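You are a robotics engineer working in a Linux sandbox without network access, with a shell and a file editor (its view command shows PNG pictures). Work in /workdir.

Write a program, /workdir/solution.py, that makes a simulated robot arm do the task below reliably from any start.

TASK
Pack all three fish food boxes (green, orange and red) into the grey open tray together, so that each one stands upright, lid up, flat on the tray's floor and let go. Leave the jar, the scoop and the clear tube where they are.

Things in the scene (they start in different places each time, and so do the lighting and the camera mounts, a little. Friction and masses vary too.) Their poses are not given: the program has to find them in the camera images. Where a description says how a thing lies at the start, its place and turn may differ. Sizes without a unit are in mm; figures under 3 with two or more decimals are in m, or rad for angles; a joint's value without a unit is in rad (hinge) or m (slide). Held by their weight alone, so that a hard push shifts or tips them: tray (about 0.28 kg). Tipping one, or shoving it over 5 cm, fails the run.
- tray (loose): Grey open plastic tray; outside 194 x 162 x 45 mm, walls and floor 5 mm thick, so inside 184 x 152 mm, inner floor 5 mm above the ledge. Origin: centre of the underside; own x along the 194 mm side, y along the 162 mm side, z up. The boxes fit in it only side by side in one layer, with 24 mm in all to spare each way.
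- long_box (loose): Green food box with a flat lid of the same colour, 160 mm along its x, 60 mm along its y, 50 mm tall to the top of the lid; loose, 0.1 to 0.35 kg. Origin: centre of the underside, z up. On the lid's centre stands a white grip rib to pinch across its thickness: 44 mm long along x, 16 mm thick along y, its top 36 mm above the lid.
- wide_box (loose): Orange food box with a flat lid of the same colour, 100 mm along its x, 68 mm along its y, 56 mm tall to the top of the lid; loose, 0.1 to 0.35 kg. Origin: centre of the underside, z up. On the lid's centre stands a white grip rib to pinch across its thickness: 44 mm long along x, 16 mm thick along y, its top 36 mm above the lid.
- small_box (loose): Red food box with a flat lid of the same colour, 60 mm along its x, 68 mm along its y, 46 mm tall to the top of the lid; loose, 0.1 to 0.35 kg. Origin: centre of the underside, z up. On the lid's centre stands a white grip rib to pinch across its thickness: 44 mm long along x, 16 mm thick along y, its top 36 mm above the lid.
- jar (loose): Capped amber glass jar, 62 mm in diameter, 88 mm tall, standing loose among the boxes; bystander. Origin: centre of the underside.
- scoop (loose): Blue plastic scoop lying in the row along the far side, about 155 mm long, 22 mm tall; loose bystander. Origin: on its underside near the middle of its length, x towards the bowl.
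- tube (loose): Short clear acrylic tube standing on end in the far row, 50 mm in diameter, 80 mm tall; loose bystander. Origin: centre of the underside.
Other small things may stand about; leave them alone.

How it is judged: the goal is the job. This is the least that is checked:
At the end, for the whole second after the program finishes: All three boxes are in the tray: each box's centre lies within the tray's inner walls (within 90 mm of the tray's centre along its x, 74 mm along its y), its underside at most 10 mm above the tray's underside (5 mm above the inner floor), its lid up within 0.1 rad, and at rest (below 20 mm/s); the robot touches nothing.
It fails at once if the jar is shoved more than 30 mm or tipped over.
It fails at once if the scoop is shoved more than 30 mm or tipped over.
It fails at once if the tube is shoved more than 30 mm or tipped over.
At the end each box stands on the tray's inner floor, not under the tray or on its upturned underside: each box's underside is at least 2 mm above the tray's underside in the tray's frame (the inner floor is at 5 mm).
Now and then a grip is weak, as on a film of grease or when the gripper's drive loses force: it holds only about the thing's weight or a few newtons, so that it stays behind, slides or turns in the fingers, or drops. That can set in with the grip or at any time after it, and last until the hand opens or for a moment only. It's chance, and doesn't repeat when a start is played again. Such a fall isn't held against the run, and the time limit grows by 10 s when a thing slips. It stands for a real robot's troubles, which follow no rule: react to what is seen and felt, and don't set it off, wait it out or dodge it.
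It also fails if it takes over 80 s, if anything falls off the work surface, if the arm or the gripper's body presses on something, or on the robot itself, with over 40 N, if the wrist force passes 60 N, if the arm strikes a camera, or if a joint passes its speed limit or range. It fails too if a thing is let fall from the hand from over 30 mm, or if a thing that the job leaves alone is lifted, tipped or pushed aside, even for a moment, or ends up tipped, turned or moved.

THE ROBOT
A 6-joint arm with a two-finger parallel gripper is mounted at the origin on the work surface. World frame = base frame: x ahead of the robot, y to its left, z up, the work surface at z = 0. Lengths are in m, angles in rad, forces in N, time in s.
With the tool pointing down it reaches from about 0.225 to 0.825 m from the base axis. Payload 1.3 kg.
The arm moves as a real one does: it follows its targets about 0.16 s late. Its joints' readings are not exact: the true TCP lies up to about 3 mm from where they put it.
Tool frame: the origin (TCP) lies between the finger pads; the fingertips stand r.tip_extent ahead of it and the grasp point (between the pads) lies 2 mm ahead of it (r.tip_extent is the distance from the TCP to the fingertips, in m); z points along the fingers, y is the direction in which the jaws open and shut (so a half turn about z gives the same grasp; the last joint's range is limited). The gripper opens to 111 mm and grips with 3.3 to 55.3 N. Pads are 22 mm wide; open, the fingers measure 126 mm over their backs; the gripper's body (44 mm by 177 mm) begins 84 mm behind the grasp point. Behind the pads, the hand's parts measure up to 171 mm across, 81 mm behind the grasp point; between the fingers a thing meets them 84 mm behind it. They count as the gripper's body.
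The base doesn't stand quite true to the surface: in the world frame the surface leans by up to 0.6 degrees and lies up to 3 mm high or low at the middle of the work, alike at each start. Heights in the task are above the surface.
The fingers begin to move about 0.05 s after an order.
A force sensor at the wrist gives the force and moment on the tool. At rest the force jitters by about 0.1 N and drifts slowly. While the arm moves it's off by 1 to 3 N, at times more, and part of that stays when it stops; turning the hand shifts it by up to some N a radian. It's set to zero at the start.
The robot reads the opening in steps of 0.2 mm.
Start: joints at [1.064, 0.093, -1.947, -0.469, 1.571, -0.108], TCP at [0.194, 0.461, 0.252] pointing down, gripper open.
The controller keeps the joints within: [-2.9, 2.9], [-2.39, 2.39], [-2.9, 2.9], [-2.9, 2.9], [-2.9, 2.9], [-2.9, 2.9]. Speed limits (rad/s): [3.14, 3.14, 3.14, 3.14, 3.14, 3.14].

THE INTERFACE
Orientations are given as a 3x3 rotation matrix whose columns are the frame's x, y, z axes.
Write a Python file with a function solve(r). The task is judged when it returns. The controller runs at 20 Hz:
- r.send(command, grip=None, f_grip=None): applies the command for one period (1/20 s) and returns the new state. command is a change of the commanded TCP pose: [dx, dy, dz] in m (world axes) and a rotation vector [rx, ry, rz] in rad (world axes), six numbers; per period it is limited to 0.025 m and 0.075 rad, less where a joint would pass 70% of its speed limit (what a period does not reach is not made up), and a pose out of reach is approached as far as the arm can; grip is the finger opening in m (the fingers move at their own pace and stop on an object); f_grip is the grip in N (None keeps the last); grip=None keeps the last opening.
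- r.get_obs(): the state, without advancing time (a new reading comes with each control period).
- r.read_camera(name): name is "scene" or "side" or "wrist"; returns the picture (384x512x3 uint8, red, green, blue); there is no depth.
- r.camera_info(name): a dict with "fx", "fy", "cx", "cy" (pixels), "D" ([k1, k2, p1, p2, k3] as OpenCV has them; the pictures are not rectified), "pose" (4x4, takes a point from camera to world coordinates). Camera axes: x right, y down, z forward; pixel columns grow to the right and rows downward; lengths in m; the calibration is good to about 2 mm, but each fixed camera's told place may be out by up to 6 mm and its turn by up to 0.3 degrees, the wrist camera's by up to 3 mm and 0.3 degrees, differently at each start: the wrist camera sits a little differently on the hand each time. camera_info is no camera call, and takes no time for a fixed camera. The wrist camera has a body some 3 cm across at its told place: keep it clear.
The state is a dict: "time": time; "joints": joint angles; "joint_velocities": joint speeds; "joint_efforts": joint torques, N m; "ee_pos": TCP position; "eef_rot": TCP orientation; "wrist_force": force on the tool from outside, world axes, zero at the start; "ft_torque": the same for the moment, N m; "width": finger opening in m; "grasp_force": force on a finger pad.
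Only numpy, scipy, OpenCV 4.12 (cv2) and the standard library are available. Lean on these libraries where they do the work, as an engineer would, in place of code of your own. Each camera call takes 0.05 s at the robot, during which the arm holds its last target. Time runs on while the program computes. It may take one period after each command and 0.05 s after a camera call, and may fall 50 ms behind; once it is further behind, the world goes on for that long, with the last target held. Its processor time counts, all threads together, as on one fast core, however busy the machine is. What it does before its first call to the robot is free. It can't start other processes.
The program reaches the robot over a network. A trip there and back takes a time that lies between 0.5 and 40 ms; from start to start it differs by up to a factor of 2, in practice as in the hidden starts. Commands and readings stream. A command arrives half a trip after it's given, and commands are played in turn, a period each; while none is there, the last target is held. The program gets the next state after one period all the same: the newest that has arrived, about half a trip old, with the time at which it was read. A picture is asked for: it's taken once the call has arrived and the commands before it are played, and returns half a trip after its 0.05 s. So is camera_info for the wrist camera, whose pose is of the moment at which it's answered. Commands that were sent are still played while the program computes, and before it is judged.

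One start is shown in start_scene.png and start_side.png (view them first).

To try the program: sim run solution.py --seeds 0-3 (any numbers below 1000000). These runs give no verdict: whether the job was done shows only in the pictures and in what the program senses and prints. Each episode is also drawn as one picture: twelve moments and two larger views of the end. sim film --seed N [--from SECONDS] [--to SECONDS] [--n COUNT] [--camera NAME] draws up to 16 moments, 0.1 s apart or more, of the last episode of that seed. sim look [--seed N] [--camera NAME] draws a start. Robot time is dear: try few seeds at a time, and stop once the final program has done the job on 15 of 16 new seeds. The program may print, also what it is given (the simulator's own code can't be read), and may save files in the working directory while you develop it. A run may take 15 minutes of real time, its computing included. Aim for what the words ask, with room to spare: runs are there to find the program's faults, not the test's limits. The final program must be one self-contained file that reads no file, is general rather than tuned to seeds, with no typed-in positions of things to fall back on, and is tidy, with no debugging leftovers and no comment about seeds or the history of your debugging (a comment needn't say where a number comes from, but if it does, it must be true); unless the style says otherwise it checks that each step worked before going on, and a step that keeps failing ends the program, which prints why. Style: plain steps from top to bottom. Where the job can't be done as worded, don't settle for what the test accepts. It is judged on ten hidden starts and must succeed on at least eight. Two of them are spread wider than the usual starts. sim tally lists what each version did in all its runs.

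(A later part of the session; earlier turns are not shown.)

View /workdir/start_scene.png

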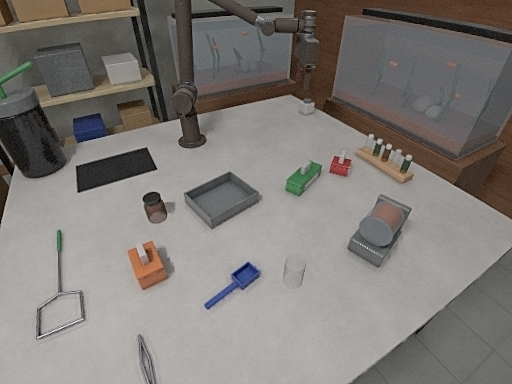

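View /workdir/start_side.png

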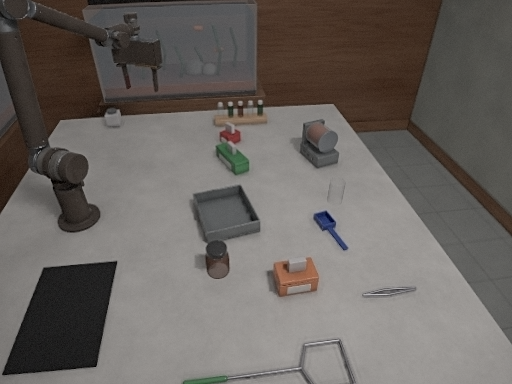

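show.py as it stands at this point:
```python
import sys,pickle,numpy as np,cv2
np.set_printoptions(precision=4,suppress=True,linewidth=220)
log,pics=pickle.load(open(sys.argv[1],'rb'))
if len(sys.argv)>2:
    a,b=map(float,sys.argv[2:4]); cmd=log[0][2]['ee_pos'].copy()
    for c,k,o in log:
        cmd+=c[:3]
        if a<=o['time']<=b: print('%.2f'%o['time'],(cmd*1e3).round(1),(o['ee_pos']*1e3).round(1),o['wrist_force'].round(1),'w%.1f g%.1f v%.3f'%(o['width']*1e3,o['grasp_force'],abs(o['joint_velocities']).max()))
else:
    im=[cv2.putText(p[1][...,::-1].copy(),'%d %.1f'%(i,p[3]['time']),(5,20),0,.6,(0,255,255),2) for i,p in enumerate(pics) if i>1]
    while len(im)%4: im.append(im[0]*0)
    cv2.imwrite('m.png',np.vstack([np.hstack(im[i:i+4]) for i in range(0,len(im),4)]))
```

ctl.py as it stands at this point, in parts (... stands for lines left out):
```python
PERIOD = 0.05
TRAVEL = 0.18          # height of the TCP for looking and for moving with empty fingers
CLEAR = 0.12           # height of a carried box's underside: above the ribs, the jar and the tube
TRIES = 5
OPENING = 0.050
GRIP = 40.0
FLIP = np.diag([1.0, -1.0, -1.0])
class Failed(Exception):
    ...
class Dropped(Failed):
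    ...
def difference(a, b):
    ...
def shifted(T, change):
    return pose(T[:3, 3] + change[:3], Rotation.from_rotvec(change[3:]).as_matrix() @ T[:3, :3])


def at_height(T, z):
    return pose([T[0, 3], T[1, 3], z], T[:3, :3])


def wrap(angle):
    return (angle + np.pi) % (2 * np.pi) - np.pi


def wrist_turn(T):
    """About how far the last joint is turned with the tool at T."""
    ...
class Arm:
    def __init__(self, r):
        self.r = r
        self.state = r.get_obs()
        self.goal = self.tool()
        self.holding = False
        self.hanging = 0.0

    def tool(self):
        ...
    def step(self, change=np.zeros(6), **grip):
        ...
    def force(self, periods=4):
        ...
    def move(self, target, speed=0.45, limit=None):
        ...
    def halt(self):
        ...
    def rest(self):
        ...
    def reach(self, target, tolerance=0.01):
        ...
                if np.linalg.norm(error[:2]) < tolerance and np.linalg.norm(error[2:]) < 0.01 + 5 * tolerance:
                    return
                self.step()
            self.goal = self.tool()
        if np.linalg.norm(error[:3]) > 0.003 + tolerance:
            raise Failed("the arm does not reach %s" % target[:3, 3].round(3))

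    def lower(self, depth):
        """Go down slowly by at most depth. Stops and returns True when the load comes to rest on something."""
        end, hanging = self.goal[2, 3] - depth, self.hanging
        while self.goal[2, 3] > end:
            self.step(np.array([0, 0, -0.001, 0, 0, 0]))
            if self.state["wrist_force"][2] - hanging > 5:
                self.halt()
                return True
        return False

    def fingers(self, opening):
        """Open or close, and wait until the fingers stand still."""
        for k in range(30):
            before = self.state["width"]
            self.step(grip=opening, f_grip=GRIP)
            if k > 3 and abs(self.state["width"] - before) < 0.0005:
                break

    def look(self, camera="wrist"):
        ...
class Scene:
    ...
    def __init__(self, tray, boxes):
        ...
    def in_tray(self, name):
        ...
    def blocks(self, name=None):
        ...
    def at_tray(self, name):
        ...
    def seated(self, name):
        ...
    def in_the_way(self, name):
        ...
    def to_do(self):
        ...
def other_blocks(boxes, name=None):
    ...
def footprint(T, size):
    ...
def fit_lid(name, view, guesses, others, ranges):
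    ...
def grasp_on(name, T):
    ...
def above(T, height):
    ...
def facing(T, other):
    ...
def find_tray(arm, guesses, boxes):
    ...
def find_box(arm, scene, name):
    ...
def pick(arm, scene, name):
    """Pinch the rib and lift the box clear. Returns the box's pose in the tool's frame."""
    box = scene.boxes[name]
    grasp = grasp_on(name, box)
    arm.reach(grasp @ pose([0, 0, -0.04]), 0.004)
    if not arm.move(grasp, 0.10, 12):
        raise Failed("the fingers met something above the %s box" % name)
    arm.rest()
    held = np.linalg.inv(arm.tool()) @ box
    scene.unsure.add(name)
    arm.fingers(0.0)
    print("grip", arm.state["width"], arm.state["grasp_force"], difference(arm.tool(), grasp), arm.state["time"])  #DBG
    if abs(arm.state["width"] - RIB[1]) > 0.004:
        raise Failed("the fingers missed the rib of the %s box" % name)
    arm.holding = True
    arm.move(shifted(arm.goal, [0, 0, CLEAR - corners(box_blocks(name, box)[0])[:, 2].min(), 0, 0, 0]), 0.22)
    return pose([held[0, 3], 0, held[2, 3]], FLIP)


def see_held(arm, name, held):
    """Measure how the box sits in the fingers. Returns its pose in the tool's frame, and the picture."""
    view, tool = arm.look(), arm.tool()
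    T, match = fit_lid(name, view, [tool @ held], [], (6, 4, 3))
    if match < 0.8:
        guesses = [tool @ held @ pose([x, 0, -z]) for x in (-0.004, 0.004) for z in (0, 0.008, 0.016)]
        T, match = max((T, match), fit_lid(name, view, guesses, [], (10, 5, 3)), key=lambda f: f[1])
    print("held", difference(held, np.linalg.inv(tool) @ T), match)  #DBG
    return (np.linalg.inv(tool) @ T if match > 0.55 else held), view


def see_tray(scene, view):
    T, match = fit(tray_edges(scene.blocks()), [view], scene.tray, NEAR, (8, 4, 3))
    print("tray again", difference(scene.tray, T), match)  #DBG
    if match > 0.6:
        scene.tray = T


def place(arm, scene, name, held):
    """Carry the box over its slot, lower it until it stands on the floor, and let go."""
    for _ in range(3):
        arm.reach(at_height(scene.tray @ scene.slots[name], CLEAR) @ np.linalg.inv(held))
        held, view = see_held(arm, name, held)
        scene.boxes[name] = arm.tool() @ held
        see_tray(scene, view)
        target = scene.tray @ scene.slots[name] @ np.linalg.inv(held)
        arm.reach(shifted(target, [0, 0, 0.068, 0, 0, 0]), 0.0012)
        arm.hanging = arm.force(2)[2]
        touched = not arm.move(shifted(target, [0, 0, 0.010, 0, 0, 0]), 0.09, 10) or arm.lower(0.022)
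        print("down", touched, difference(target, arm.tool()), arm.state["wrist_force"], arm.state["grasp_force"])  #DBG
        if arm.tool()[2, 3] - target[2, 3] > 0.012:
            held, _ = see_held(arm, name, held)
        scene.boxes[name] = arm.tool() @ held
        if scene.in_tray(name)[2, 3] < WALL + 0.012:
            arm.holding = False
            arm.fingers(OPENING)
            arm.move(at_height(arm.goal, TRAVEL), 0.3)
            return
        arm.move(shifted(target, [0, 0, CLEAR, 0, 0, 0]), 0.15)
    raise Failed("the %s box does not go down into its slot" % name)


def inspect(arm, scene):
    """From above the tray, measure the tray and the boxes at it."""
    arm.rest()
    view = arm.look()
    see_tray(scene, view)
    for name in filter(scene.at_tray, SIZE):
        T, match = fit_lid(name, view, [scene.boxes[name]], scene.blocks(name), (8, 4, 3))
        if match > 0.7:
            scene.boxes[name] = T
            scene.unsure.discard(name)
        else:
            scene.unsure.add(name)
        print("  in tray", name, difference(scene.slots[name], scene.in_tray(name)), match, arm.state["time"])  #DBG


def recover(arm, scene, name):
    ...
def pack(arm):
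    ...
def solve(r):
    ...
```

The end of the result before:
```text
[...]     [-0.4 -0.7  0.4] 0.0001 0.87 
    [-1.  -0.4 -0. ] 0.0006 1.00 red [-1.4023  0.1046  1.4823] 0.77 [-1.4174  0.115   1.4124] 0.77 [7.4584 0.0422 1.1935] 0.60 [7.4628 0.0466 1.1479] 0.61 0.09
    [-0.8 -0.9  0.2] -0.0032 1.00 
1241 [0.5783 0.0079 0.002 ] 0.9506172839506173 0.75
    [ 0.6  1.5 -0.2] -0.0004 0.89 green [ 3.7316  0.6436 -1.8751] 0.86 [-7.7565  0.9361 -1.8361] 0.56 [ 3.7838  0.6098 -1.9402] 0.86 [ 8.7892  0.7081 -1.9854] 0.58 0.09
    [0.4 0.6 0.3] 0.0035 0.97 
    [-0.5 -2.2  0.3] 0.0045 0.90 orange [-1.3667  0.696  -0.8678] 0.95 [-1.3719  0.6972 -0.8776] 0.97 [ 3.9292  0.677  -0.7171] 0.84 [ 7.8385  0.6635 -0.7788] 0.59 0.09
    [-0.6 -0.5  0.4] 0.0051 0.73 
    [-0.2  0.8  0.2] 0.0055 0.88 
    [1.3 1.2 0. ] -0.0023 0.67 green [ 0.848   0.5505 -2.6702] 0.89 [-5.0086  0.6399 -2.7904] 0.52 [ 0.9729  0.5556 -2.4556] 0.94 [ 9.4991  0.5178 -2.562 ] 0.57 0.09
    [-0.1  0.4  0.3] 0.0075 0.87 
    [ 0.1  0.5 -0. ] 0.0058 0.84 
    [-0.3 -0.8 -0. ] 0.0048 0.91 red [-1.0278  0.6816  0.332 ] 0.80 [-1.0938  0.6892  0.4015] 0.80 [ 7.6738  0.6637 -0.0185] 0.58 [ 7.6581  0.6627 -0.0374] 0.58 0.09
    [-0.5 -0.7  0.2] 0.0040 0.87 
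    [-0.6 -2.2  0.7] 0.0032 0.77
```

```bash
cd /workdir; python3 - <<'E'
s=open('ctl.py').read()
a=s.index('    def lower(');b=s.index('    def fingers')
s=s[:a]+'''    def lower(self, depth):
        """Go down slowly by at most depth, until the wrist feels the load come to rest on something."""
        end, hanging = self.goal[2, 3] - depth, self.force(3)[2]
        lighter = 0
        while self.goal[2, 3] > end and lighter < 2:
            self.step(np.array([0, 0, -0.0007, 0, 0, 0]))
            lighter = lighter + 1 if self.state["wrist_force"][2] - hanging > 1.8 else 0
        self.halt()

'''+s[b:]
s=s.replace("        self.hanging = 0.0\n","")
s=s.replace('''        arm.hanging = arm.force(2)[2]
        touched = not arm.move(shifted(target, [0, 0, 0.010, 0, 0, 0]), 0.09, 10) or arm.lower(0.022)
''','''        touched = not arm.move(shifted(target, [0, 0, 0.007, 0, 0, 0]), 0.09, 8)
        if not touched:
            arm.lower(0.020)
''')
s=s.replace('''    T, match = fit_lid(name, view, [tool @ held], [], (6, 4, 3))
    if match < 0.8:''','''    T, match = fit_lid(name, view, [tool @ held], [], (5, 4, 3))
    if match < 0.7:''')
s=s.replace("scene.tray, NEAR, (8, 4, 3))","scene.tray, NEAR, (6, 3, 2))")
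s=s.replace("fit_lid(name, view, [scene.boxes[name]], scene.blocks(name), (8, 4, 3))","fit_lid(name, view, [level(scene.boxes[name])], scene.blocks(name), (8, 4, 3))")
s=s.replace('''def wrap(angle)''','''def level(T):
    return pose(T[:3, 3], turn(yaw_of(T)))


def wrap(angle)''')
s=s.replace('''    arm.rest()
    held = np.linalg''','''    arm.rest()
    held = np.linalg''')
open('ctl.py','w').write(s)
E
cat vis.py ctl.py wrap.py > dev.py; sim run dev.py --seeds 4-11 > o.txt; grep -v "tray again\|drawn" o.txt | sed 's/np.float64//g' | cut -c1-170
```

```text
seed 4: ran (45.99 s, 1.02 s of it while the program computed)
  peaks (forces smoothed over 0.04 s; joint_speed as a share of its limit): {'wrist_N': 8.01, 'joint_speed': 0.36}
  printed:
    tray [0.5627 0.0597 0.0004] [0.5702 0.0588 0.0008] 1.3207035398303417 [(0.9382716049382716), (0.4823529411764706)]
    box green [0.6135 0.2738 0.0004] [ 0.6241  0.2692 -0.004 ] 0.014927221893532572 0.00010708989125595262 1.0 0.9609564982437179
    grip 0.01584 39.996004700660706 [-0.0021 -0.0013 -0.0019 -0.0101 -0.0023  0.0006] 6.5667
    7.1 s, green box: the box slipped out of the fingers
    recover [ 0.6217  0.27   -0.0011] 0.74110600361439
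    box green [ 0.6217  0.27   -0.0011] [ 0.6213  0.2693 -0.0052] 0.002415030707374477 0.00016925032123109594 1.0 0.9520902455209025
    grip 0.01584 39.989370703697205 [-0.0023 -0.0011 -0.002  -0.0091 -0.0014  0.0007] 12.025
    held [ 0.0016 -0.0009 -0.0025  0.0001  0.0001 -0.0032] 0.859375
    down False [ 0.0018  0.0004 -0.0045  0.0043 -0.0066  0.0061] [-2.0009 -0.6438  6.2026] 40.034313797950745
      in tray green [ 0.004  -0.002  -0.0024 -0.0001  0.0001  0.014 ] 1.0 20.0833
    box orange [0.3988 0.2689 0.0007] [ 0.4115  0.2643 -0.0015] -0.11319342707630975 0.00016263029109429847 1.0 0.9016056758775205
    grip 0.01584 39.97335970401764 [-0.0001 -0.0001  0.     -0.0001  0.0001  0.0005] 23.8417
    held [-0.001  -0.0005  0.0001  0.      0.0005  0.0019] 0.9772727272727273
    down False [ 0.0018  0.0004 -0.0038  0.0013 -0.0068  0.0099] [-2.9975 -0.4059  7.9761] 40.08324980735779
      in tray green [ 0.0035 -0.0024 -0.0037  0.      0.0001  0.0052] 0.9714285714285714 30.95
      in tray orange [ 0.003  -0.002  -0.0013 -0.0001  0.      0.0195] 0.9024390243902439 30.95
    box red [ 0.3862 -0.1733  0.0004] [ 0.3937 -0.1752 -0.0031] -0.02249222908338888 0.0001308433368283992 0.95 0.867536704730832
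    grip 0.01584 39.98155117034912 [ 0.0001  0.0002  0.0001  0.0011 -0.     -0.    ] 36.1833
    held [-0.0019 -0.0007  0.0009  0.0001 -0.0001 -0.0011] 0.7435897435897436
    down False [ 0.0022 -0.0002 -0.0046  0.0006 -0.0079  0.0005] [-2.2298 -0.7609  7.7399] 40.01725494861603
      in tray green [ 0.0038 -0.0025 -0.003   0.0002  0.      0.0135] 0.9716981132075472 44.55
      in tray orange [ 0.0024 -0.0023 -0.0025  0.     -0.      0.0168] 1.0 44.55
      in tray red [ 0.0012 -0.003  -0.0035  0.0001  0.0001  0.0098] 0.9516129032258065 44.55
    All three boxes stand in the tray.
    data/run_79263.pkl weak: [(6.72, 13), (7.02, 5)]
seed 5: ran (38.29 s, 1.13 s of it while the program computed)
  peaks (forces smoothed over 0.04 s; joint_speed as a share of its limit): {'wrist_N': 9.57, 'joint_speed': 0.51}
  printed:
    tray [0.4732 0.1362 0.0009] [0.4748 0.1403 0.0019] 1.4403985969114612 [(1.0), (0.5783132530120482)]
    box green [ 0.5524 -0.3443  0.0004] [ 0.5559 -0.3456 -0.0057] -0.010566733983624399 9.419833963873674e-05 1.0 0.9597297999480384
    grip 0.01584 39.88022446632385 [-0.0022 -0.0014 -0.002   0.0061  0.0098 -0.0011] 6.875
    held [ 0.0029  0.     -0.0008  0.0001 -0.      0.0038] 0.859375
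    down False [ 0.0012  0.0005 -0.0031  0.0015 -0.0042  0.0003] [-0.1453  0.0137  1.9021] 28.223139345645905
      in tray green [-0.0001 -0.0021 -0.0011 -0.0001  0.0001  0.0024] 0.9883720930232558 15.1833
    box orange [0.6041 0.3283 0.0002] [ 0.6115  0.3279 -0.0023] 0.010722228714384219 8.985554526217402e-05 0.9876543209876543 0.9279246649764578
    grip 0.01584 39.97889220714569 [ 0.0001 -0.0001  0.     -0.0012 -0.0003 -0.0005] 18.7417
    held [-0.0005  0.0003 -0.0016 -0.     -0.0001  0.0013] 0.8651685393258427
    down False [ 0.0015  0.0002 -0.0036  0.0008 -0.0058  0.0001] [-1.724  -0.7346  4.6535] 39.98270273208618
      in tray green [-0.0002 -0.0015 -0.0008  0.0001  0.0001 -0.0003] 0.9797979797979798 25.8917
      in tray orange [ 0.0026 -0.002   0.001  -0.0001  0.0002  0.0039] 0.963855421686747 25.8917
    box red [0.4184 0.4064 0.0006] [ 0.4251  0.403  -0.0009] -0.08809546436656568 5.312808781593113e-05 0.9464285714285714 0.8522834645669292
    grip 0.01584 39.996880888938904 [ 0.0001 -0.      0.0001 -0.0007 -0.0006  0.0002] 29.75
    held [-0.0028  0.0005 -0.0013 -0.0001  0.0002  0.0007] 0.7922077922077922
    down False [ 0.0021  0.0012 -0.0038  0.0021 -0.0087  0.0037] [-2.188  -1.11    9.6581] 40.08381128311157
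      in tray green [ 0.0053 -0.0022 -0.0006 -0.      0.0002  0.0086] 0.8679245283018868 36.85
      in tray orange [ 0.0051 -0.0038  0.0037 -0.0001  0.0002 -0.0022] 0.7407407407407407 36.85
      in tray red [ 0.0045 -0.0021 -0.0027 -0.      0.0001 -0.004 ] 0.95 36.85
    All three boxes stand in the tray.
    data/run_89590.pkl weak: [(7.03, 30), (7.33, 28), (7.62, 28), (7.92, 28), (8.22, 28), (8.53, 28), (8.82, 28), (9.12, 28), (9.43, 28), (9.72, 28), (10.16, 28), (10.46,
seed 6: ran (45.71 s, 0.75 s of it while the program computed)
  peaks (forces smoothed over 0.04 s; joint_speed as a share of its limit): {'wrist_N': 5.81, 'joint_speed': 0.61}
  printed:
    tray [ 0.5176 -0.0288  0.0008] [ 0.519  -0.0305  0.005 ] 1.4975174716135344 [(0.9875), (0.6979166666666666)]
    box green [0.5215 0.2225 0.0008] [0.5199 0.2184 0.0011] 0.03070095699017461 0.00010882155402831816 1.0 0.9533333333333334
    grip 0.01584 39.86675977706909 [-0.0022 -0.0015 -0.0019  0.0049  0.0103 -0.0009] 7.1917
    held [ 0.0009  0.0004 -0.0012  0.      0.     -0.0008] 0.9016393442622951
    down False [ 0.0018 -0.0005 -0.0034  0.002  -0.0065 -0.0002] [-1.8534 -0.494   4.6798] 39.85976457595825
      in tray green [-0.0005 -0.0021 -0.0018  0.     -0.     -0.0019] 0.9885057471264368 15.5917
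    box orange [ 0.6182 -0.2227  0.0006] [ 0.6181 -0.2258 -0.0009] 0.019553287229440386 0.00015099852000768744 0.9876543209876543 0.9418916502771322
    grip 0.01584 39.98957633972168 [-0.      0.0004 -0.0001  0.0002  0.001   0.001 ] 20.975
    held [ 0.0001  0.0002 -0.0011  0.0001 -0.      0.0003] 0.9444444444444444
    down False [ 0.0018 -0.0004 -0.0036  0.0011 -0.0066  0.    ] [-1.7819 -0.4537  5.2034] 40.001744627952576
      in tray green [ 0.0002 -0.0039  0.0009 -0.     -0.     -0.0074] 0.9122807017543859 29.475
      in tray orange [ 0.0006 -0.0021 -0.0019 -0.     -0.      0.0064] 0.9879518072289156 29.475
    box red [ 0.4329 -0.3929  0.0006] [ 0.4315 -0.395  -0.0023] 0.042922079287693204 0.00013293233790890118 0.9661016949152542 0.8791521670357482
    grip 0.01584 39.97667133808136 [ 0.0001  0.0005 -0.      0.0005  0.0009  0.001 ] 35.3
    held [-0.0009  0.0002 -0.0008  0.     -0.0003 -0.0016] 0.782051282051282
    down False [ 0.002  -0.0005 -0.0055 -0.0003 -0.007   0.0002] [-1.6549  0.315   6.1037] 39.99436318874359
      in tray green [-0.0004 -0.0024 -0.0021 -0.0003  0.0001 -0.005 ] 0.8333333333333334 44.25
      in tray orange [ 0.0008 -0.0015 -0.0026 -0.0002  0.0001  0.0066] 1.0 44.25
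      in tray red [ 0.0001 -0.0022 -0.0039 -0.0001  0.0001 -0.0009] 1.0 44.25
    All three boxes stand in the tray.
    data/run_19818.pkl weak: []
seed 7: ran (52.55 s, 1.14 s of it while the program computed)
  peaks (forces smoothed over 0.04 s; joint_speed as a share of its limit): {'wrist_N': 5.37, 'joint_speed': 0.44}
  printed:
    tray [ 0.6294 -0.0537 -0.0009] [ 0.6361 -0.0559  0.0014] 1.4074378863189203 [(0.9876543209876543), (0.6875)]
    box green [0.4479 0.4139 0.0003] [0.4607 0.4017 0.0012] 0.0994443064720576 0.0001306721008730022 0.9894736842105263 0.9583552978386927
    grip 0.01584 39.967458844184875 [-0.0015 -0.0019 -0.0018 -0.0075 -0.0073 -0.0009] 7.9
    8.4 s, green box: the box slipped out of the fingers
    recover [0.4575 0.4005 0.0012] 0.6915349193604167
    box green [0.4575 0.4005 0.0012] [0.4566 0.4003 0.0004] 0.000414030164592738 0.00021668151137046817 1.0 0.9622570058066144
    grip 0.01584 39.981152415275574 [-0.0023 -0.0011 -0.0018 -0.0064 -0.0062  0.0016] 13.3
    held [ 0.0013 -0.0008 -0.0021 -0.0001  0.0001 -0.0028] 0.921875
    down False [ 0.0021  0.0011 -0.0018  0.0065 -0.0081  0.0007] [-1.3445  0.3325  5.2908] 40.02031981945038
      in tray green [ 0.0024 -0.003  -0.0007 -0.     -0.0001 -0.0041] 1.0 21.3333
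    box orange [ 0.4516 -0.2093  0.    ] [ 0.4564 -0.2163 -0.0006] 0.05368667287259177 5.172687371537484e-05 0.9746835443037974 0.9108783535464903
    box orange [ 0.4564 -0.2163 -0.0006] [ 0.458  -0.213  -0.0019] -0.007341921815543273 0.00010257331290113702 1.0 0.9241941197307828
    grip 0.01584 39.977402687072754 [ 0.0003  0.0008  0.0001  0.0019 -0.0002  0.0006] 28.6
    held [-0.0002 -0.0012 -0.0012  0.     -0.0003 -0.0027] 0.9204545454545454
    down False [ 0.0014 -0.0004 -0.0028  0.0008 -0.0058 -0.0002] [-1.1062 -0.3355  3.469 ] 39.98079299926758
      in tray green [ 0.0035 -0.0027  0.0006 -0.0001 -0.0001  0.0021] 0.8870967741935484 37.1833
      in tray orange [ 0.0014 -0.0014  0.0009  0.0001 -0.0001  0.0008] 0.9879518072289156 37.1833
    box red [ 0.5888 -0.3651  0.0005] [ 0.5956 -0.3681 -0.0043] 0.001577636301295815 1.1626286656884695e-05 1.0 0.8973113054745708
    grip 0.01584 39.90130841732025 [ 0.0002  0.0008 -0.0001  0.002  -0.0001  0.0005] 42.6333
    held [-0.0011 -0.0012 -0.0011 -0.     -0.0004 -0.005 ] 0.9367088607594937
    down False [ 0.001  -0.0006 -0.0043 -0.0005 -0.0041 -0.0005] [-1.0025 -0.0986  2.1194] 39.899627566337585
      in tray green [ 0.002  -0.0024 -0.0016 -0.0002 -0.0001  0.0004] 0.9901960784313726 51.0833
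      in tray orange [ 0.0003 -0.0016 -0.0019  0.0001 -0.0002 -0.0017] 1.0 51.0833
      in tray red [ 0.0007 -0.0021 -0.0015  0.     -0.0001 -0.0079] 1.0 51.0833
    All three boxes stand in the tray.
    data/run_44758.pkl weak: [(8.05, 11), (8.35, 7)]
seed 8: ran (40.96 s, 1.02 s of it while the program computed)
  peaks (forces smoothed over 0.04 s; joint_speed as a share of its limit): {'wrist_N': 7.23, 'joint_speed': 0.32}
  printed:
    tray [ 0.5557 -0.004  -0.0002] [0.5472 0.0014 0.0025] -1.3985477973390141 [(1.0), (0.65625)]
    box green [ 0.5685 -0.4099 -0.0018] [ 0.5733 -0.4072 -0.0031] 0.029744752299806443 0.00019098989175829963 1.0 0.9672964169381107
    grip 0.01584 39.99692916870117 [-0.0023 -0.0014 -0.002   0.0021 -0.0101 -0.0005] 7.8333
    held [ 0.0026 -0.0012 -0.0005 -0.0001  0.      0.0061] 0.9402985074626866
    down False [ 0.0017 -0.0011 -0.003  -0.0051 -0.0061 -0.0012] [-1.6845  2.2418  6.6844] 40.00657081604004
      in tray green [ 0.0005  0.0019 -0.0006 -0.0001  0.     -0.0075] 1.0 15.8833
    box orange [ 0.4767  0.3092 -0.0008] [0.4734 0.3107 0.0006] -0.08085904503639574 9.544698117741997e-05 0.9629629629629629 0.9221030420256726
    grip 0.01584 39.95739698410034 [-0.0001  0.0001 -0.     -0.0002  0.0003  0.0001] 20.7333
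    held [-0.0002 -0.0012 -0.0015 -0.      0.0001  0.0058] 0.8804347826086957
    down False [ 0.0017 -0.     -0.0025  0.0013 -0.0063  0.0105] [-1.9741  0.5293  7.4484] 40.02045929431915
      in tray green [ 0.0008  0.0018 -0.002  -0.     -0.0001 -0.0071] 0.8556701030927835 28.9417
      in tray orange [ 0.0033  0.0016  0.0006 -0.0002 -0.0001  0.0121] 1.0 28.9417
    box red [ 0.6144 -0.2367 -0.0011] [ 0.6162 -0.2355 -0.0032] 0.0700074029517026 9.151776917907407e-05 1.0 0.8678881388621023
    grip 0.01584 39.97011601924896 [ 0.0001  0.0003 -0.0001  0.0016 -0.0004  0.0006] 32.7833
    held [-0.0012 -0.001  -0.0015 -0.0001 -0.0003  0.0019] 1.0
    down False [ 0.0012 -0.0002 -0.0041 -0.0007 -0.0043 -0.0002] [-1.3757  1.6839  4.7005] 39.997424483299255
      in tray green [ 0.0018  0.0009 -0.0047 -0.0001 -0.0002 -0.0088] 0.86 39.4833
      in tray orange [ 0.0046  0.0012  0.0025 -0.0002 -0.0003  0.0359] 0.8055555555555556 39.4833
      in tray red [ 0.0019  0.0017 -0.0037 -0.0001 -0.0003 -0.0016] 0.9032258064516129 39.4833
    All three boxes stand in the tray.
    data/run_80920.pkl weak: []
seed 9: ran (44.36 s, 1.02 s of it while the program computed)
  peaks (forces smoothed over 0.04 s; joint_speed as a share of its limit): {'wrist_N': 5.86, 'joint_speed': 0.44}
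  printed:
    tray [ 0.6546 -0.0104 -0.002 ] [ 0.661  -0.012   0.0024] -1.4026808648286113 [(0.9390243902439024), (0.4895833333333333)]
    box green [ 0.6335 -0.2643 -0.0001] [ 0.6407 -0.2665 -0.0025] 0.05093190957555738 7.140160506808989e-05 1.0 0.9569489334195217
    grip 0.01584 39.99931275844574 [-0.0024 -0.0016 -0.0021  0.0025 -0.0108 -0.0006] 7.8417
    held [ 0.0024  0.0011  0.0003 -0.0002  0.      0.0013] 0.9552238805970149
    down False [ 0.0017 -0.0016 -0.0039 -0.0075 -0.0066 -0.0002] [-2.1263 -0.1619  5.7462] 40.011146664619446
      in tray green [ 0.0031  0.0024 -0.0018 -0.0001  0.0003 -0.0004] 1.0 15.9167
    box orange [0.6218 0.3376 0.0003] [0.6305 0.3295 0.0002] 0.0038963194332133355 6.433824104865409e-05 0.9620253164556962 0.9106681432262828
    grip 0.01584 39.9702250957489 [ 0.0001 -0.0004  0.0001 -0.0003 -0.0002  0.    ] 20.875
    held [-0.0017  0.0008 -0.0013 -0.      0.0003  0.0045] 0.9540229885057471
    down False [ 0.0017  0.0004 -0.0026  0.0015 -0.0062  0.0101] [-2.3678 -0.6885  5.4059] 40.001031160354614
      in tray green [ 0.0019  0.0019 -0.0014 -0.0002  0.0003  0.0036] 0.9142857142857143 29.0917
      in tray orange [ 0.0014  0.0001  0.0007 -0.0001  0.0003  0.0127] 1.0 29.0917
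    box red [ 0.364  -0.216   0.0002] [ 0.3695 -0.2189 -0.0014] 1.695652340590538 0.0002239268556056749 1.0 0.7602523659305994
    box red [ 0.3695 -0.2189 -0.0014] [ 0.3674 -0.2198 -0.0038] 0.001555772023203339 0.00019778619061639407 0.9473684210526315 0.8448664306404892
    grip 0.01584 39.985050559043884 [ 0.     -0.0002  0.0001 -0.0006  0.0003  0.0002] 35.725
    held [-0.0008  0.0009 -0.0027 -0.      0.0001  0.0028] 0.8395061728395061
    down False [ 0.0019 -0.0001 -0.005  -0.0006 -0.0068  0.003 ] [-2.6713  0.222   5.5424] 40.019567012786865
      in tray green [ 0.0024  0.0026 -0.0009 -0.0002  0.0002 -0.007 ] 1.0 42.8833
      in tray orange [ 0.0031  0.0013  0.0035 -0.0002  0.0003 -0.0048] 0.8333333333333334 42.8833
      in tray red [ 0.0006  0.0039 -0.0041 -0.0001  0.0002  0.0029] 0.9354838709677419 42.8833
    All three boxes stand in the tray.
    data/run_67468.pkl weak: []
seed 10: ran (51.63 s, 1.25 s of it while the program computed)
  peaks (forces smoothed over 0.04 s; joint_speed as a share of its limit): {'wrist_N': 5.01, 'joint_speed': 0.59}
  printed:
    tray [ 0.7148  0.0444 -0.0003] [ 0.7129  0.0407 -0.0008] 1.360593307849764 [(0.9876543209876543), (0.75)]
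    box green [ 0.3762 -0.2915 -0.0002] [ 0.3769 -0.3021 -0.004 ] -0.03683301967396524 7.25273055312771e-05 1.0 0.9657589646805069
    grip 0.01584 39.99920904636383 [-0.0022 -0.0013 -0.0019 -0.0085  0.0078  0.0009] 7.2417
    7.7 s, green box: the box slipped out of the fingers
    recover [ 0.3734 -0.2987 -0.0018] 0.6668988393089123
    box green [ 0.3734 -0.2987 -0.0018] [ 0.3722 -0.2988 -0.0052] 0.0005661474261540178 0.00020155741632825472 1.0 0.9624983317763246
    grip 0.01584 40.00051259994507 [-0.0023 -0.0014 -0.0019 -0.0086  0.0082  0.0005] 12.7083
    held [ 0.0009 -0.0024 -0.0024 -0.      0.0001 -0.0027] 0.9344262295081968
    down False [ 0.0015  0.0011 -0.0013  0.0082 -0.0056  0.0016] [-0.9592 -0.4899  3.7846] 40.01875340938568
      in tray green [ 0.0035 -0.0024  0.0001  0.0001 -0.0001 -0.0075] 1.0 20.8583
    box orange [0.4772 0.261  0.0006] [ 0.4768  0.2542 -0.0007] 0.08958384453237578 0.00013161555380318793 0.9746835443037974 0.9274013402829486
    grip 0.01584 39.79992985725403 [-0.0003  0.0007  0.0001  0.0005  0.0005 -0.0007] 24.7167
    held [-0.0005 -0.0028 -0.0008  0.0001 -0.      0.0032] 0.9318181818181818
    down False [ 0.0017  0.0005 -0.0018  0.0027 -0.0072 -0.    ] [-1.3838 -0.1956  4.2918] 39.79655563831329
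      in tray green [ 0.0034 -0.0023 -0.0017  0.     -0.     -0.0054] 0.9193548387096774 32.1167
      in tray orange [ 0.0033 -0.0021  0.0009  0.0001 -0.      0.0073] 0.9642857142857143 32.1167
    box red [ 0.5142 -0.3471 -0.0003] [ 0.5172 -0.3498 -0.0056] -0.03923343471735086 7.519384328851679e-05 0.8947368421052632 0.8926666666666667
    grip 0.01584 39.925947189331055 [ 0.0003  0.0004 -0.      0.0005  0.0003 -0.0001] 36.75
    37.3 s, red box: the box slipped out of the fingers
    recover [ 0.5124 -0.344  -0.0009] 0.6342386211082265
    box red [ 0.5124 -0.344  -0.0009] [ 0.5162 -0.3453 -0.0066] -0.014444013967101377 7.242887173843207e-05 0.9473684210526315 0.8876703223662347
    grip 0.01584 39.903048276901245 [ 0.0003  0.0004  0.      0.0009 -0.0002 -0.0013] 42.225
    held [-0.0009 -0.0028 -0.0019  0.0001 -0.      0.0014] 0.8765432098765432
    down False [ 0.0018 -0.     -0.004   0.0001 -0.0072  0.0005] [-1.3795 -0.7849  5.0252] 39.90242779254913
      in tray green [ 0.0029 -0.0026 -0.0011 -0.0002 -0.     -0.0063] 0.912621359223301 50.175
      in tray orange [ 0.0028 -0.0017 -0.0002  0.0001 -0.0001  0.0083] 1.0 50.175
      in tray red [ 0.0035 -0.0072 -0.0024  0.0001  0.0001  0.0185] 1.0 50.175
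    All three boxes stand in the tray.
    data/run_29928.pkl weak: [(7.39, 13), (7.69, 5), (37.1, 5)]
seed 11: ran (39.29 s, 0.91 s of it while the program computed)
  peaks (forces smoothed over 0.04 s; joint_speed as a share of its limit): {'wrist_N': 5.86, 'joint_speed': 0.34}
  printed:
    tray [ 0.6634 -0.0068  0.0012] [ 0.6658 -0.0131  0.0011] 1.2858034015824145 [(0.95), (0.4069767441860465)]
    box green [ 0.4558 -0.2176  0.0007] [ 0.4551 -0.2146 -0.0038] -0.10750415991023621 9.98445787415662e-05 1.0 0.9504346697807188
    grip 0.01584 39.92976129055023 [-0.0023 -0.0015 -0.0019  0.0092  0.0068 -0.0005] 7.5667
    held [ 0.0009  0.     -0.0007  0.0001  0.0001  0.0025] 0.9672131147540983
    down False [ 0.0017  0.0013 -0.0041  0.0083 -0.0068  0.0009] [-1.0485 -0.1322  3.4119] 39.9251264333725
      in tray green [-0.0004 -0.0033 -0.0014 -0.0001  0.0002  0.0022] 0.9767441860465116 16.4167
    box orange [0.648  0.2602 0.0006] [ 0.6597  0.2575 -0.0018] -0.0447885093807594 0.00021536463918486962 0.9629629629629629 0.9077615298087739
    grip 0.01584 39.98562455177307 [-0.0002 -0.0001 -0.0001  0.      0.0007  0.0001] 20.0833
    held [-0.0005  0.0006 -0.0007 -0.0001 -0.      0.0016] 0.9770114942528736
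    down False [ 0.0012 -0.     -0.0033 -0.0002 -0.0045  0.0002] [-1.4219 -0.3546  3.5994] 40.00420868396759
      in tray green [-0.0001 -0.005   0.0001  0.0001  0.0002  0.0105] 1.0 26.8667
      in tray orange [ 0.0021 -0.0032 -0.0011 -0.      0.0002  0.0153] 0.963855421686747 26.8667
    box red [0.4102 0.2083 0.0007] [ 0.4142  0.2024 -0.003 ] 0.0329776009469942 0.00012356390504758506 0.875 0.8858625162127107
    grip 0.01584 39.99247848987579 [ 0.      0.      0.0002  0.0001 -0.0001  0.0004] 30.6417
    held [-0.001   0.0005 -0.0017  0.      0.0004 -0.0082] 0.925
    down False [ 0.0018 -0.0001 -0.0046 -0.0017 -0.0063  0.0008] [-1.808   0.1808  5.9824] 40.0366348028183
      in tray green [-0.0007 -0.0044 -0.0009  0.0001  0.     -0.0061] 1.0 37.875
      in tray orange [ 0.0024 -0.0029 -0.0017 -0.0001  0.0001  0.0004] 0.9901960784313726 37.875
      in tray red [ 0.002  -0.0023 -0.0049  0.0001  0.0001 -0.0113] 0.9508196721311475 37.875
    All three boxes stand in the tray.
    data/run_98418.pkl weak: []
8 run
```

```bash
cd /workdir; python3 show.py data/run_29928.pkl 47.0 49.6;python3 show.py data/run_98418.pkl 23.3 26.2; ls -t pics | head -9
```

```bash
cd /workdir; cp $(ls -t pics/film_*_10.png | head -1) m.png
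```

View /workdir/m.png

```text
47.00 [736.1 -20.   95.3] [738.  -19.7 110.4] [ 0.  -0.7 -1.1] w15.8 g39.9 v0.182
47.05 [736.1 -20.   91.6] [738.  -19.5 106.1] [ 1.1 -0.9 -1.8] w15.8 g39.9 v0.178
47.10 [736.1 -20.   88.2] [738.  -19.1 102. ] [-0.  -0.8 -1. ] w15.8 g39.9 v0.172
47.15 [736.1 -20.   85.3] [738.  -18.7  98. ] [ 0.3  0.6 -1.2] w15.8 g39.9 v0.161
47.20 [736.1 -20.   82.9] [738.  -18.4  94.3] [ 0.   0.4 -0.8] w15.8 g39.9 v0.149
47.25 [736.1 -20.   81. ] [738.  -18.4  90.9] [-0.3  0.4 -0.8] w15.8 g39.9 v0.132
47.30 [736.1 -20.   79.9] [738.  -18.4  88. ] [-1.   0.2 -1.4] w15.8 g39.9 v0.113
47.35 [736.1 -20.   79.5] [738.  -18.4  85.5] [-0.   0.1 -1. ] w15.8 g39.9 v0.089
47.40 [736.1 -20.   79.5] [737.9 -18.5  83.6] [-0.3 -0.1 -1.4] w15.8 g39.9 v0.064
47.45 [736.1 -20.   79.5] [737.9 -18.5  82.4] [-0.2 -0.1 -0.8] w15.8 g39.9 v0.042
47.50 [736.1 -20.   79.5] [738.  -18.5  81.8] [ 0.1 -0.5 -0.7] w15.8 g39.9 v0.027
47.55 [736.1 -20.   78.8] [738.2 -18.5  81.6] [-0.  -0.2 -0.8] w15.8 g39.9 v0.016
47.60 [736.1 -20.   78.1] [738.3 -18.5  81.6] [ 0.  -0.1 -1. ] w15.8 g39.9 v0.017
47.65 [736.1 -20.   77.4] [738.4 -18.5  81.5] [-0.2 -0.2 -0.5] w15.8 g39.9 v0.019
47.70 [736.1 -20.   76.7] [738.4 -18.5  81. ] [-0.2 -0.4 -0.8] w15.8 g39.9 v0.020
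47.75 [736.1 -20.   76. ] [738.3 -18.6  80.2] [-0.  -0.6 -1. ] w15.8 g39.9 v0.022
47.80 [736.1 -20.   75.3] [738.2 -18.5  79.4] [-0.5 -0.3 -0.7] w15.8 g39.9 v0.026
47.85 [736.1 -20.   74.6] [738.1 -18.5  78.6] [ 0.2 -0.1 -1. ] w15.8 g39.9 v0.028
47.90 [736.1 -20.   73.9] [738.1 -18.6  77.9] [-0.1 -0.7 -0.7] w15.8 g39.9 v0.028
47.95 [736.1 -20.   73.2] [738.1 -18.6  77.2] [-0.4 -0.7 -0.8] w15.8 g39.9 v0.028
48.00 [736.1 -20.   72.5] [738.1 -18.5  76.5] [-0.5 -0.8 -0.7] w15.8 g39.9 v0.028
48.05 [736.1 -20.   71.8] [738.1 -18.5  75.8] [-0.3 -0.5 -1.4] w15.8 g39.9 v0.028
48.10 [736.1 -20.   71.1] [738.1 -18.5  75.1] [ 0.  -0.4 -1.1] w15.8 g39.9 v0.028
48.15 [736.1 -20.   70.4] [738.1 -18.5  74.4] [-0.5 -0.8 -1.1] w15.8 g39.9 v0.028
48.20 [736.1 -20.   69.7] [738.1 -18.5  73.7] [-0.1 -0.4 -0.9] w15.8 g39.9 v0.028
48.25 [736.1 -20.   69. ] [738.1 -18.5  73. ] [ 0.1 -0.4 -1. ] w15.8 g39.9 v0.029
48.30 [736.1 -20.   68.3] [738.1 -18.6  72.2] [-0.  -0.4 -1. ] w15.8 g39.9 v0.029
48.35 [736.1 -20.   67.6] [738.1 -18.5  71.5] [ 0.1 -0.2 -1.1] w15.8 g39.9 v0.028
48.40 [736.1 -20.   66.9] [738.1 -18.5  70.9] [-0.2 -0.1 -1. ] w15.8 g39.9 v0.028
48.45 [736.1 -20.   66.2] [738.5 -18.6  70.8] [-0.   0.6 -0.1] w15.8 g39.9 v0.045
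48.50 [736.1 -20.   65.5] [738.9 -18.6  70.7] [-0.4 -0.2  0.6] w15.8 g39.9 v0.045
48.55 [736.1 -20.   64.8] [739.2 -18.6  70.6] [-0.5 -0.1  2. ] w15.8 g39.9 v0.039
48.60 [736.1 -20.   64.1] [739.6 -18.6  70.5] [-1.  -0.2  2.7] w15.8 g39.9 v0.036
48.65 [736.8 -20.   66.4] [739.9 -18.7  70.5] [-1.1 -0.7  3.9] w15.8 g39.9 v0.036
48.70 [737.4 -20.   68.6] [740.1 -18.7  70.4] [-1.4 -0.8  5. ] w15.8 g39.9 v0.006
48.75 [737.4 -20.   68.6] [740.1 -18.7  70.4] [-1.4 -0.5  5.1] w15.8 g39.9 v0.002
48.80 [737.4 -20.   68.6] [739.2 -19.   69.2] [ 1.3 -0.8  0.9] w18.3 g0.0 v0.120
48.85 [737.4 -20.   68.6] [737.4 -18.8  66.7] [-4.6  0.1  6.5] w24.4 g5.7 v0.056
48.90 [737.4 -20.   68.6] [738.2 -18.7  68. ] [ 0.2 -0.9  1.3] w31.8 g0.0 v0.026
48.95 [737.4 -20.   68.6] [737.7 -18.6  67.4] [ 0.1 -0.3  0.8] w39.4 g0.0 v0.050
49.00 [737.4 -20.   68.6] [737.4 -18.6  67.3] [-0.3  0.  -0.1] w46.0 g0.0 v0.128
49.05 [737.4 -20.   68.6] [737.3 -18.5  67.2] [-0.2  0.4  1.1] w48.7 g0.0 v0.063
49.10 [737.4 -20.   68.6] [737.3 -18.6  67.1] [-0.2  0.   0.6] w49.5 g0.0 v0.060
49.15 [737.4 -20.   68.6] [737.3 -18.6  67. ] [ 0.2 -0.4  0. ] w49.8 g0.0 v0.023
49.20 [737.4 -20.   70.5] [737.3 -18.6  67.1] [-0.2 -0.1  0.2] w50.0 g0.0 v0.014
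49.25 [737.4 -20.   75.6] [737.7 -18.7  67.5] [ 0.1 -0.5  0.1] w50.0 g0.0 v0.023
49.30 [737.4 -20.   83.4] [737.7 -18.6  67.7] [-0.1 -0.7  0.1] w50.0 g0.0 v0.074
49.35 [737.4 -20.   93.3] [737.4 -18.6  67.7] [ 0.5 -0.2 -0.2] w50.0 g0.0 v0.167
49.40 [737.4 -20.  104.7] [736.  -18.5  68.9] [ 0.2 -0.8 -1.9] w50.0 g0.0 v0.272
49.45 [737.4 -20.  117. ] [735.6 -18.5  74.5] [ 1.1  0.6 -2.1] w50.0 g0.0 v0.316
49.50 [737.4 -20.  129.6] [736.7 -18.5  84.8] [0.8 0.  0.6] w50.0 g0.0 v0.376
49.55 [737.4 -20.  141.9] [737.9 -18.6  96.9] [ 0.2 -0.5  1.9] w50.0 g0.0 v0.455
49.60 [737.4 -20.  153.4] [738.5 -18.8 109.1] [ 1.6 -0.7  0.7] w50.0 g0.0 v0.503
23.30 [640.   29.2 149.4] [642.2  31.4 155.4] [ 0.  -0.  -1.4] w15.8 g40.0 v0.027
23.35 [640.   29.2 147. ] [642.3  31.5 154.7] [ 0.2  0.4 -1. ] w15.8 g40.0 v0.047
23.40 [640.   29.2 144. ] [642.4  31.5 153.5] [ 0.2  0.2 -1.2] w15.8 g40.0 v0.070
23.45 [640.   29.2 140.7] [642.3  31.5 151.6] [ 0.4  0.5 -0.9] w15.8 g40.0 v0.097
23.50 [640.   29.2 137. ] [642.2  31.5 149.1] [ 0.   0.8 -1.8] w15.8 g40.0 v0.124
23.55 [640.   29.2 133. ] [642.2  31.5 146.2] [ 0.5  0.6 -1.9] w15.8 g40.0 v0.148
23.60 [640.   29.2 128.8] [642.1  31.2 142.9] [ 0.   0.4 -1.3] w15.8 g40.0 v0.169
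23.65 [640.   29.2 124.4] [642.1  31.1 139.3] [-1.   0.7 -1.4] w15.8 g40.0 v0.185
23.70 [640.   29.2 120.1] [642.1  30.9 135.3] [-0.6  0.6 -1.3] w15.8 g40.0 v0.198
23.75 [640.   29.2 115.8] [642.   30.8 131.2] [ 0.7  0.7 -1.3] w15.8 g40.0 v0.205
23.80 [640.   29.2 111.6] [642.   30.8 127. ] [-0.6  0.6 -1.1] w15.8 g40.0 v0.211
23.85 [640.   29.2 107.6] [642.   30.8 122.7] [-0.5  0.7 -1.3] w15.8 g40.0 v0.211
23.90 [640.   29.2 103.9] [642.   30.7 118.4] [-0.1  0.1 -0.7] w15.8 g40.0 v0.207
23.95 [640.   29.2 100.5] [641.9  30.6 114.3] [ 0.2  0.3 -1.3] w15.8 g40.0 v0.200
24.00 [640.   29.2  97.6] [641.9  30.6 110.3] [-0.2  0.4 -2. ] w15.8 g40.0 v0.188
24.05 [640.   29.2  95.2] [641.9  30.6 106.6] [ 0.7 -0.  -2.4] w15.8 g40.0 v0.174
24.10 [640.   29.2  93.3] [641.9  30.6 103.3] [ 0.4  0.6 -1.4] w15.8 g40.0 v0.154
24.15 [640.   29.2  92.2] [641.9  30.5 100.3] [ 0.3  0.1 -1.9] w15.8 g40.0 v0.133
24.20 [640.   29.2  91.8] [641.9  30.5  97.9] [-0.  -0.1 -2. ] w15.8 g40.0 v0.107
24.25 [640.   29.2  91.8] [641.9  30.5  96. ] [-0.2 -0.6 -2.1] w15.8 g40.0 v0.078
24.30 [640.   29.2  91.8] [641.8  30.5  94.7] [-0.4 -0.2 -1.7] w15.8 g40.0 v0.050
24.35 [640.   29.2  91.8] [641.9  30.5  94.1] [-0.2 -0.1 -1.8] w15.8 g40.0 v0.031
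24.40 [640.   29.2  91.1] [642.1  30.5  93.9] [-0.1  0.2 -1.5] w15.8 g40.0 v0.018
24.45 [640.   29.2  90.4] [642.2  30.5  93.9] [-0.1  0.3 -1.1] w15.8 g40.0 v0.019
24.50 [640.   29.2  89.7] [642.3  30.5  93.6] [ 0.   0.4 -0.8] w15.8 g40.0 v0.023
24.55 [640.   29.2  89. ] [642.3  30.5  93.1] [-0.4  0.1 -1.1] w15.8 g40.0 v0.024
24.60 [640.   29.2  88.3] [642.2  30.4  92.4] [ 0.1  0.1 -1.2] w15.8 g40.0 v0.026
24.65 [640.   29.2  87.6] [642.1  30.5  91.6] [-0.6 -0.2 -1.4] w15.8 g40.0 v0.031
24.70 [640.   29.2  86.9] [642.1  30.5  90.9] [-0.6 -0.2 -1.4] w15.8 g40.0 v0.032
24.75 [640.   29.2  86.2] [642.1  30.5  90.2] [-0.6 -0.4 -0.8] w15.8 g40.0 v0.034
24.80 [640.   29.2  85.5] [642.   30.5  89.5] [-0.3 -0.3 -1.1] w15.8 g40.0 v0.033
24.85 [640.   29.2  84.8] [642.   30.5  88.8] [-0.7 -0.6 -1.5] w15.8 g40.0 v0.033
24.90 [640.   29.2  84.1] [642.   30.5  88. ] [-0.2 -0.1 -1.4] w15.8 g40.0 v0.034
24.95 [640.   29.2  83.4] [642.   30.4  87.3] [-0.2 -0.4 -1.5] w15.8 g40.0 v0.034
25.00 [640.   29.2  82.7] [642.   30.5  86.6] [-0.5 -0.1 -1.3] w15.8 g40.0 v0.034
25.05 [640.   29.2  82. ] [642.   30.5  85.9] [-0.1 -0.  -1.7] w15.8 g40.0 v0.033
25.10 [640.   29.2  81.3] [642.   30.5  85.2] [-0.1 -0.3 -1.6] w15.8 g40.0 v0.034
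25.15 [640.   29.2  80.6] [642.   30.5  84.5] [ 0.1 -0.4 -1.5] w15.8 g40.0 v0.033
25.20 [640.   29.2  79.9] [642.   30.5  83.8] [ 0.1 -0.3 -1.5] w15.8 g40.0 v0.034
25.25 [640.   29.2  79.2] [642.1  30.4  83.3] [-0.5 -0.6  1.2] w15.8 g40.0 v0.013
25.30 [640.   29.2  78.5] [642.6  30.4  83.3] [-1.  -0.5  1.6] w15.8 g40.0 v0.033
25.35 [640.2  29.2  79.9] [643.   30.4  83.3] [-1.7 -0.6  2.8] w15.8 g40.0 v0.041
25.40 [640.5  29.2  81.4] [643.3  30.4  83.3] [-1.4 -0.4  3.6] w15.8 g40.0 v0.004
25.45 [640.5  29.2  81.4] [643.3  30.4  83.4] [-1.5 -0.1  3.6] w15.8 g40.0 v0.003
25.50 [640.5  29.2  81.4] [643.2  30.4  82.8] [-0.6 -0.8  0.1] w18.5 g0.0 v0.034
25.55 [640.5  29.2  81.4] [642.6  30.5  82.2] [-0.8 -0.3 -0.3] w24.4 g0.0 v0.039
25.60 [640.5  29.2  81.4] [643.   30.7  82.9] [-0.2 -0.1  0.7] w31.8 g0.0 v0.015
25.65 [640.5  29.2  81.4] [642.7  30.8  82.5] [-0.   0.1  0.5] w39.4 g0.0 v0.054
25.70 [640.5  29.2  81.4] [641.9  30.8  81.7] [-0.3  0.3 -0.4] w46.0 g0.0 v0.013
25.75 [640.5  29.2  81.4] [642.2  30.8  82.2] [-0.   0.4  0.4] w48.7 g0.0 v0.015
25.80 [640.5  29.2  81.4] [642.4  30.7  82.4] [0.6 0.2 0.8] w49.5 g0.0 v0.014
25.85 [640.5  29.2  81.4] [641.8  30.6  81.7] [-0.4  0.1 -0.2] w49.8 g0.0 v0.026
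25.90 [640.5  29.2  83.1] [641.8  30.6  81.8] [-0.5 -0.1 -0.1] w50.0 g0.0 v0.017
25.95 [640.5  29.2  87.6] [642.1  30.6  82.2] [0.4 0.1 0.8] w50.0 g0.0 v0.024
26.00 [640.5  29.2  94.5] [641.3  30.6  81.5] [-0.5 -0.3  0.2] w50.0 g0.0 v0.091
26.05 [640.5  29.2 103.3] [639.9  30.6  80.5] [ 0.3 -0.3 -0.7] w50.0 g0.0 v0.188
26.10 [640.5  29.2 113.3] [637.7  30.7  81.4] [-0.6  0.6 -1.8] w50.0 g0.0 v0.283
26.15 [640.5  29.2 124.2] [637.4  30.8  86.9] [ 0.2  0.5 -0.9] w50.0 g0.0 v0.313
26.20 [640.5  29.2 135.3] [638.7  30.9  96.2] [ 1.7 -0.5 -0.5] w50.0 g0.0 v0.393
film_44_11.png
film_44_10.png
film_44_9.png
film_44_8.png
film_44_7.png
film_44_6.png
film_44_5.png
film_44_4.png
film_36_3.png
```

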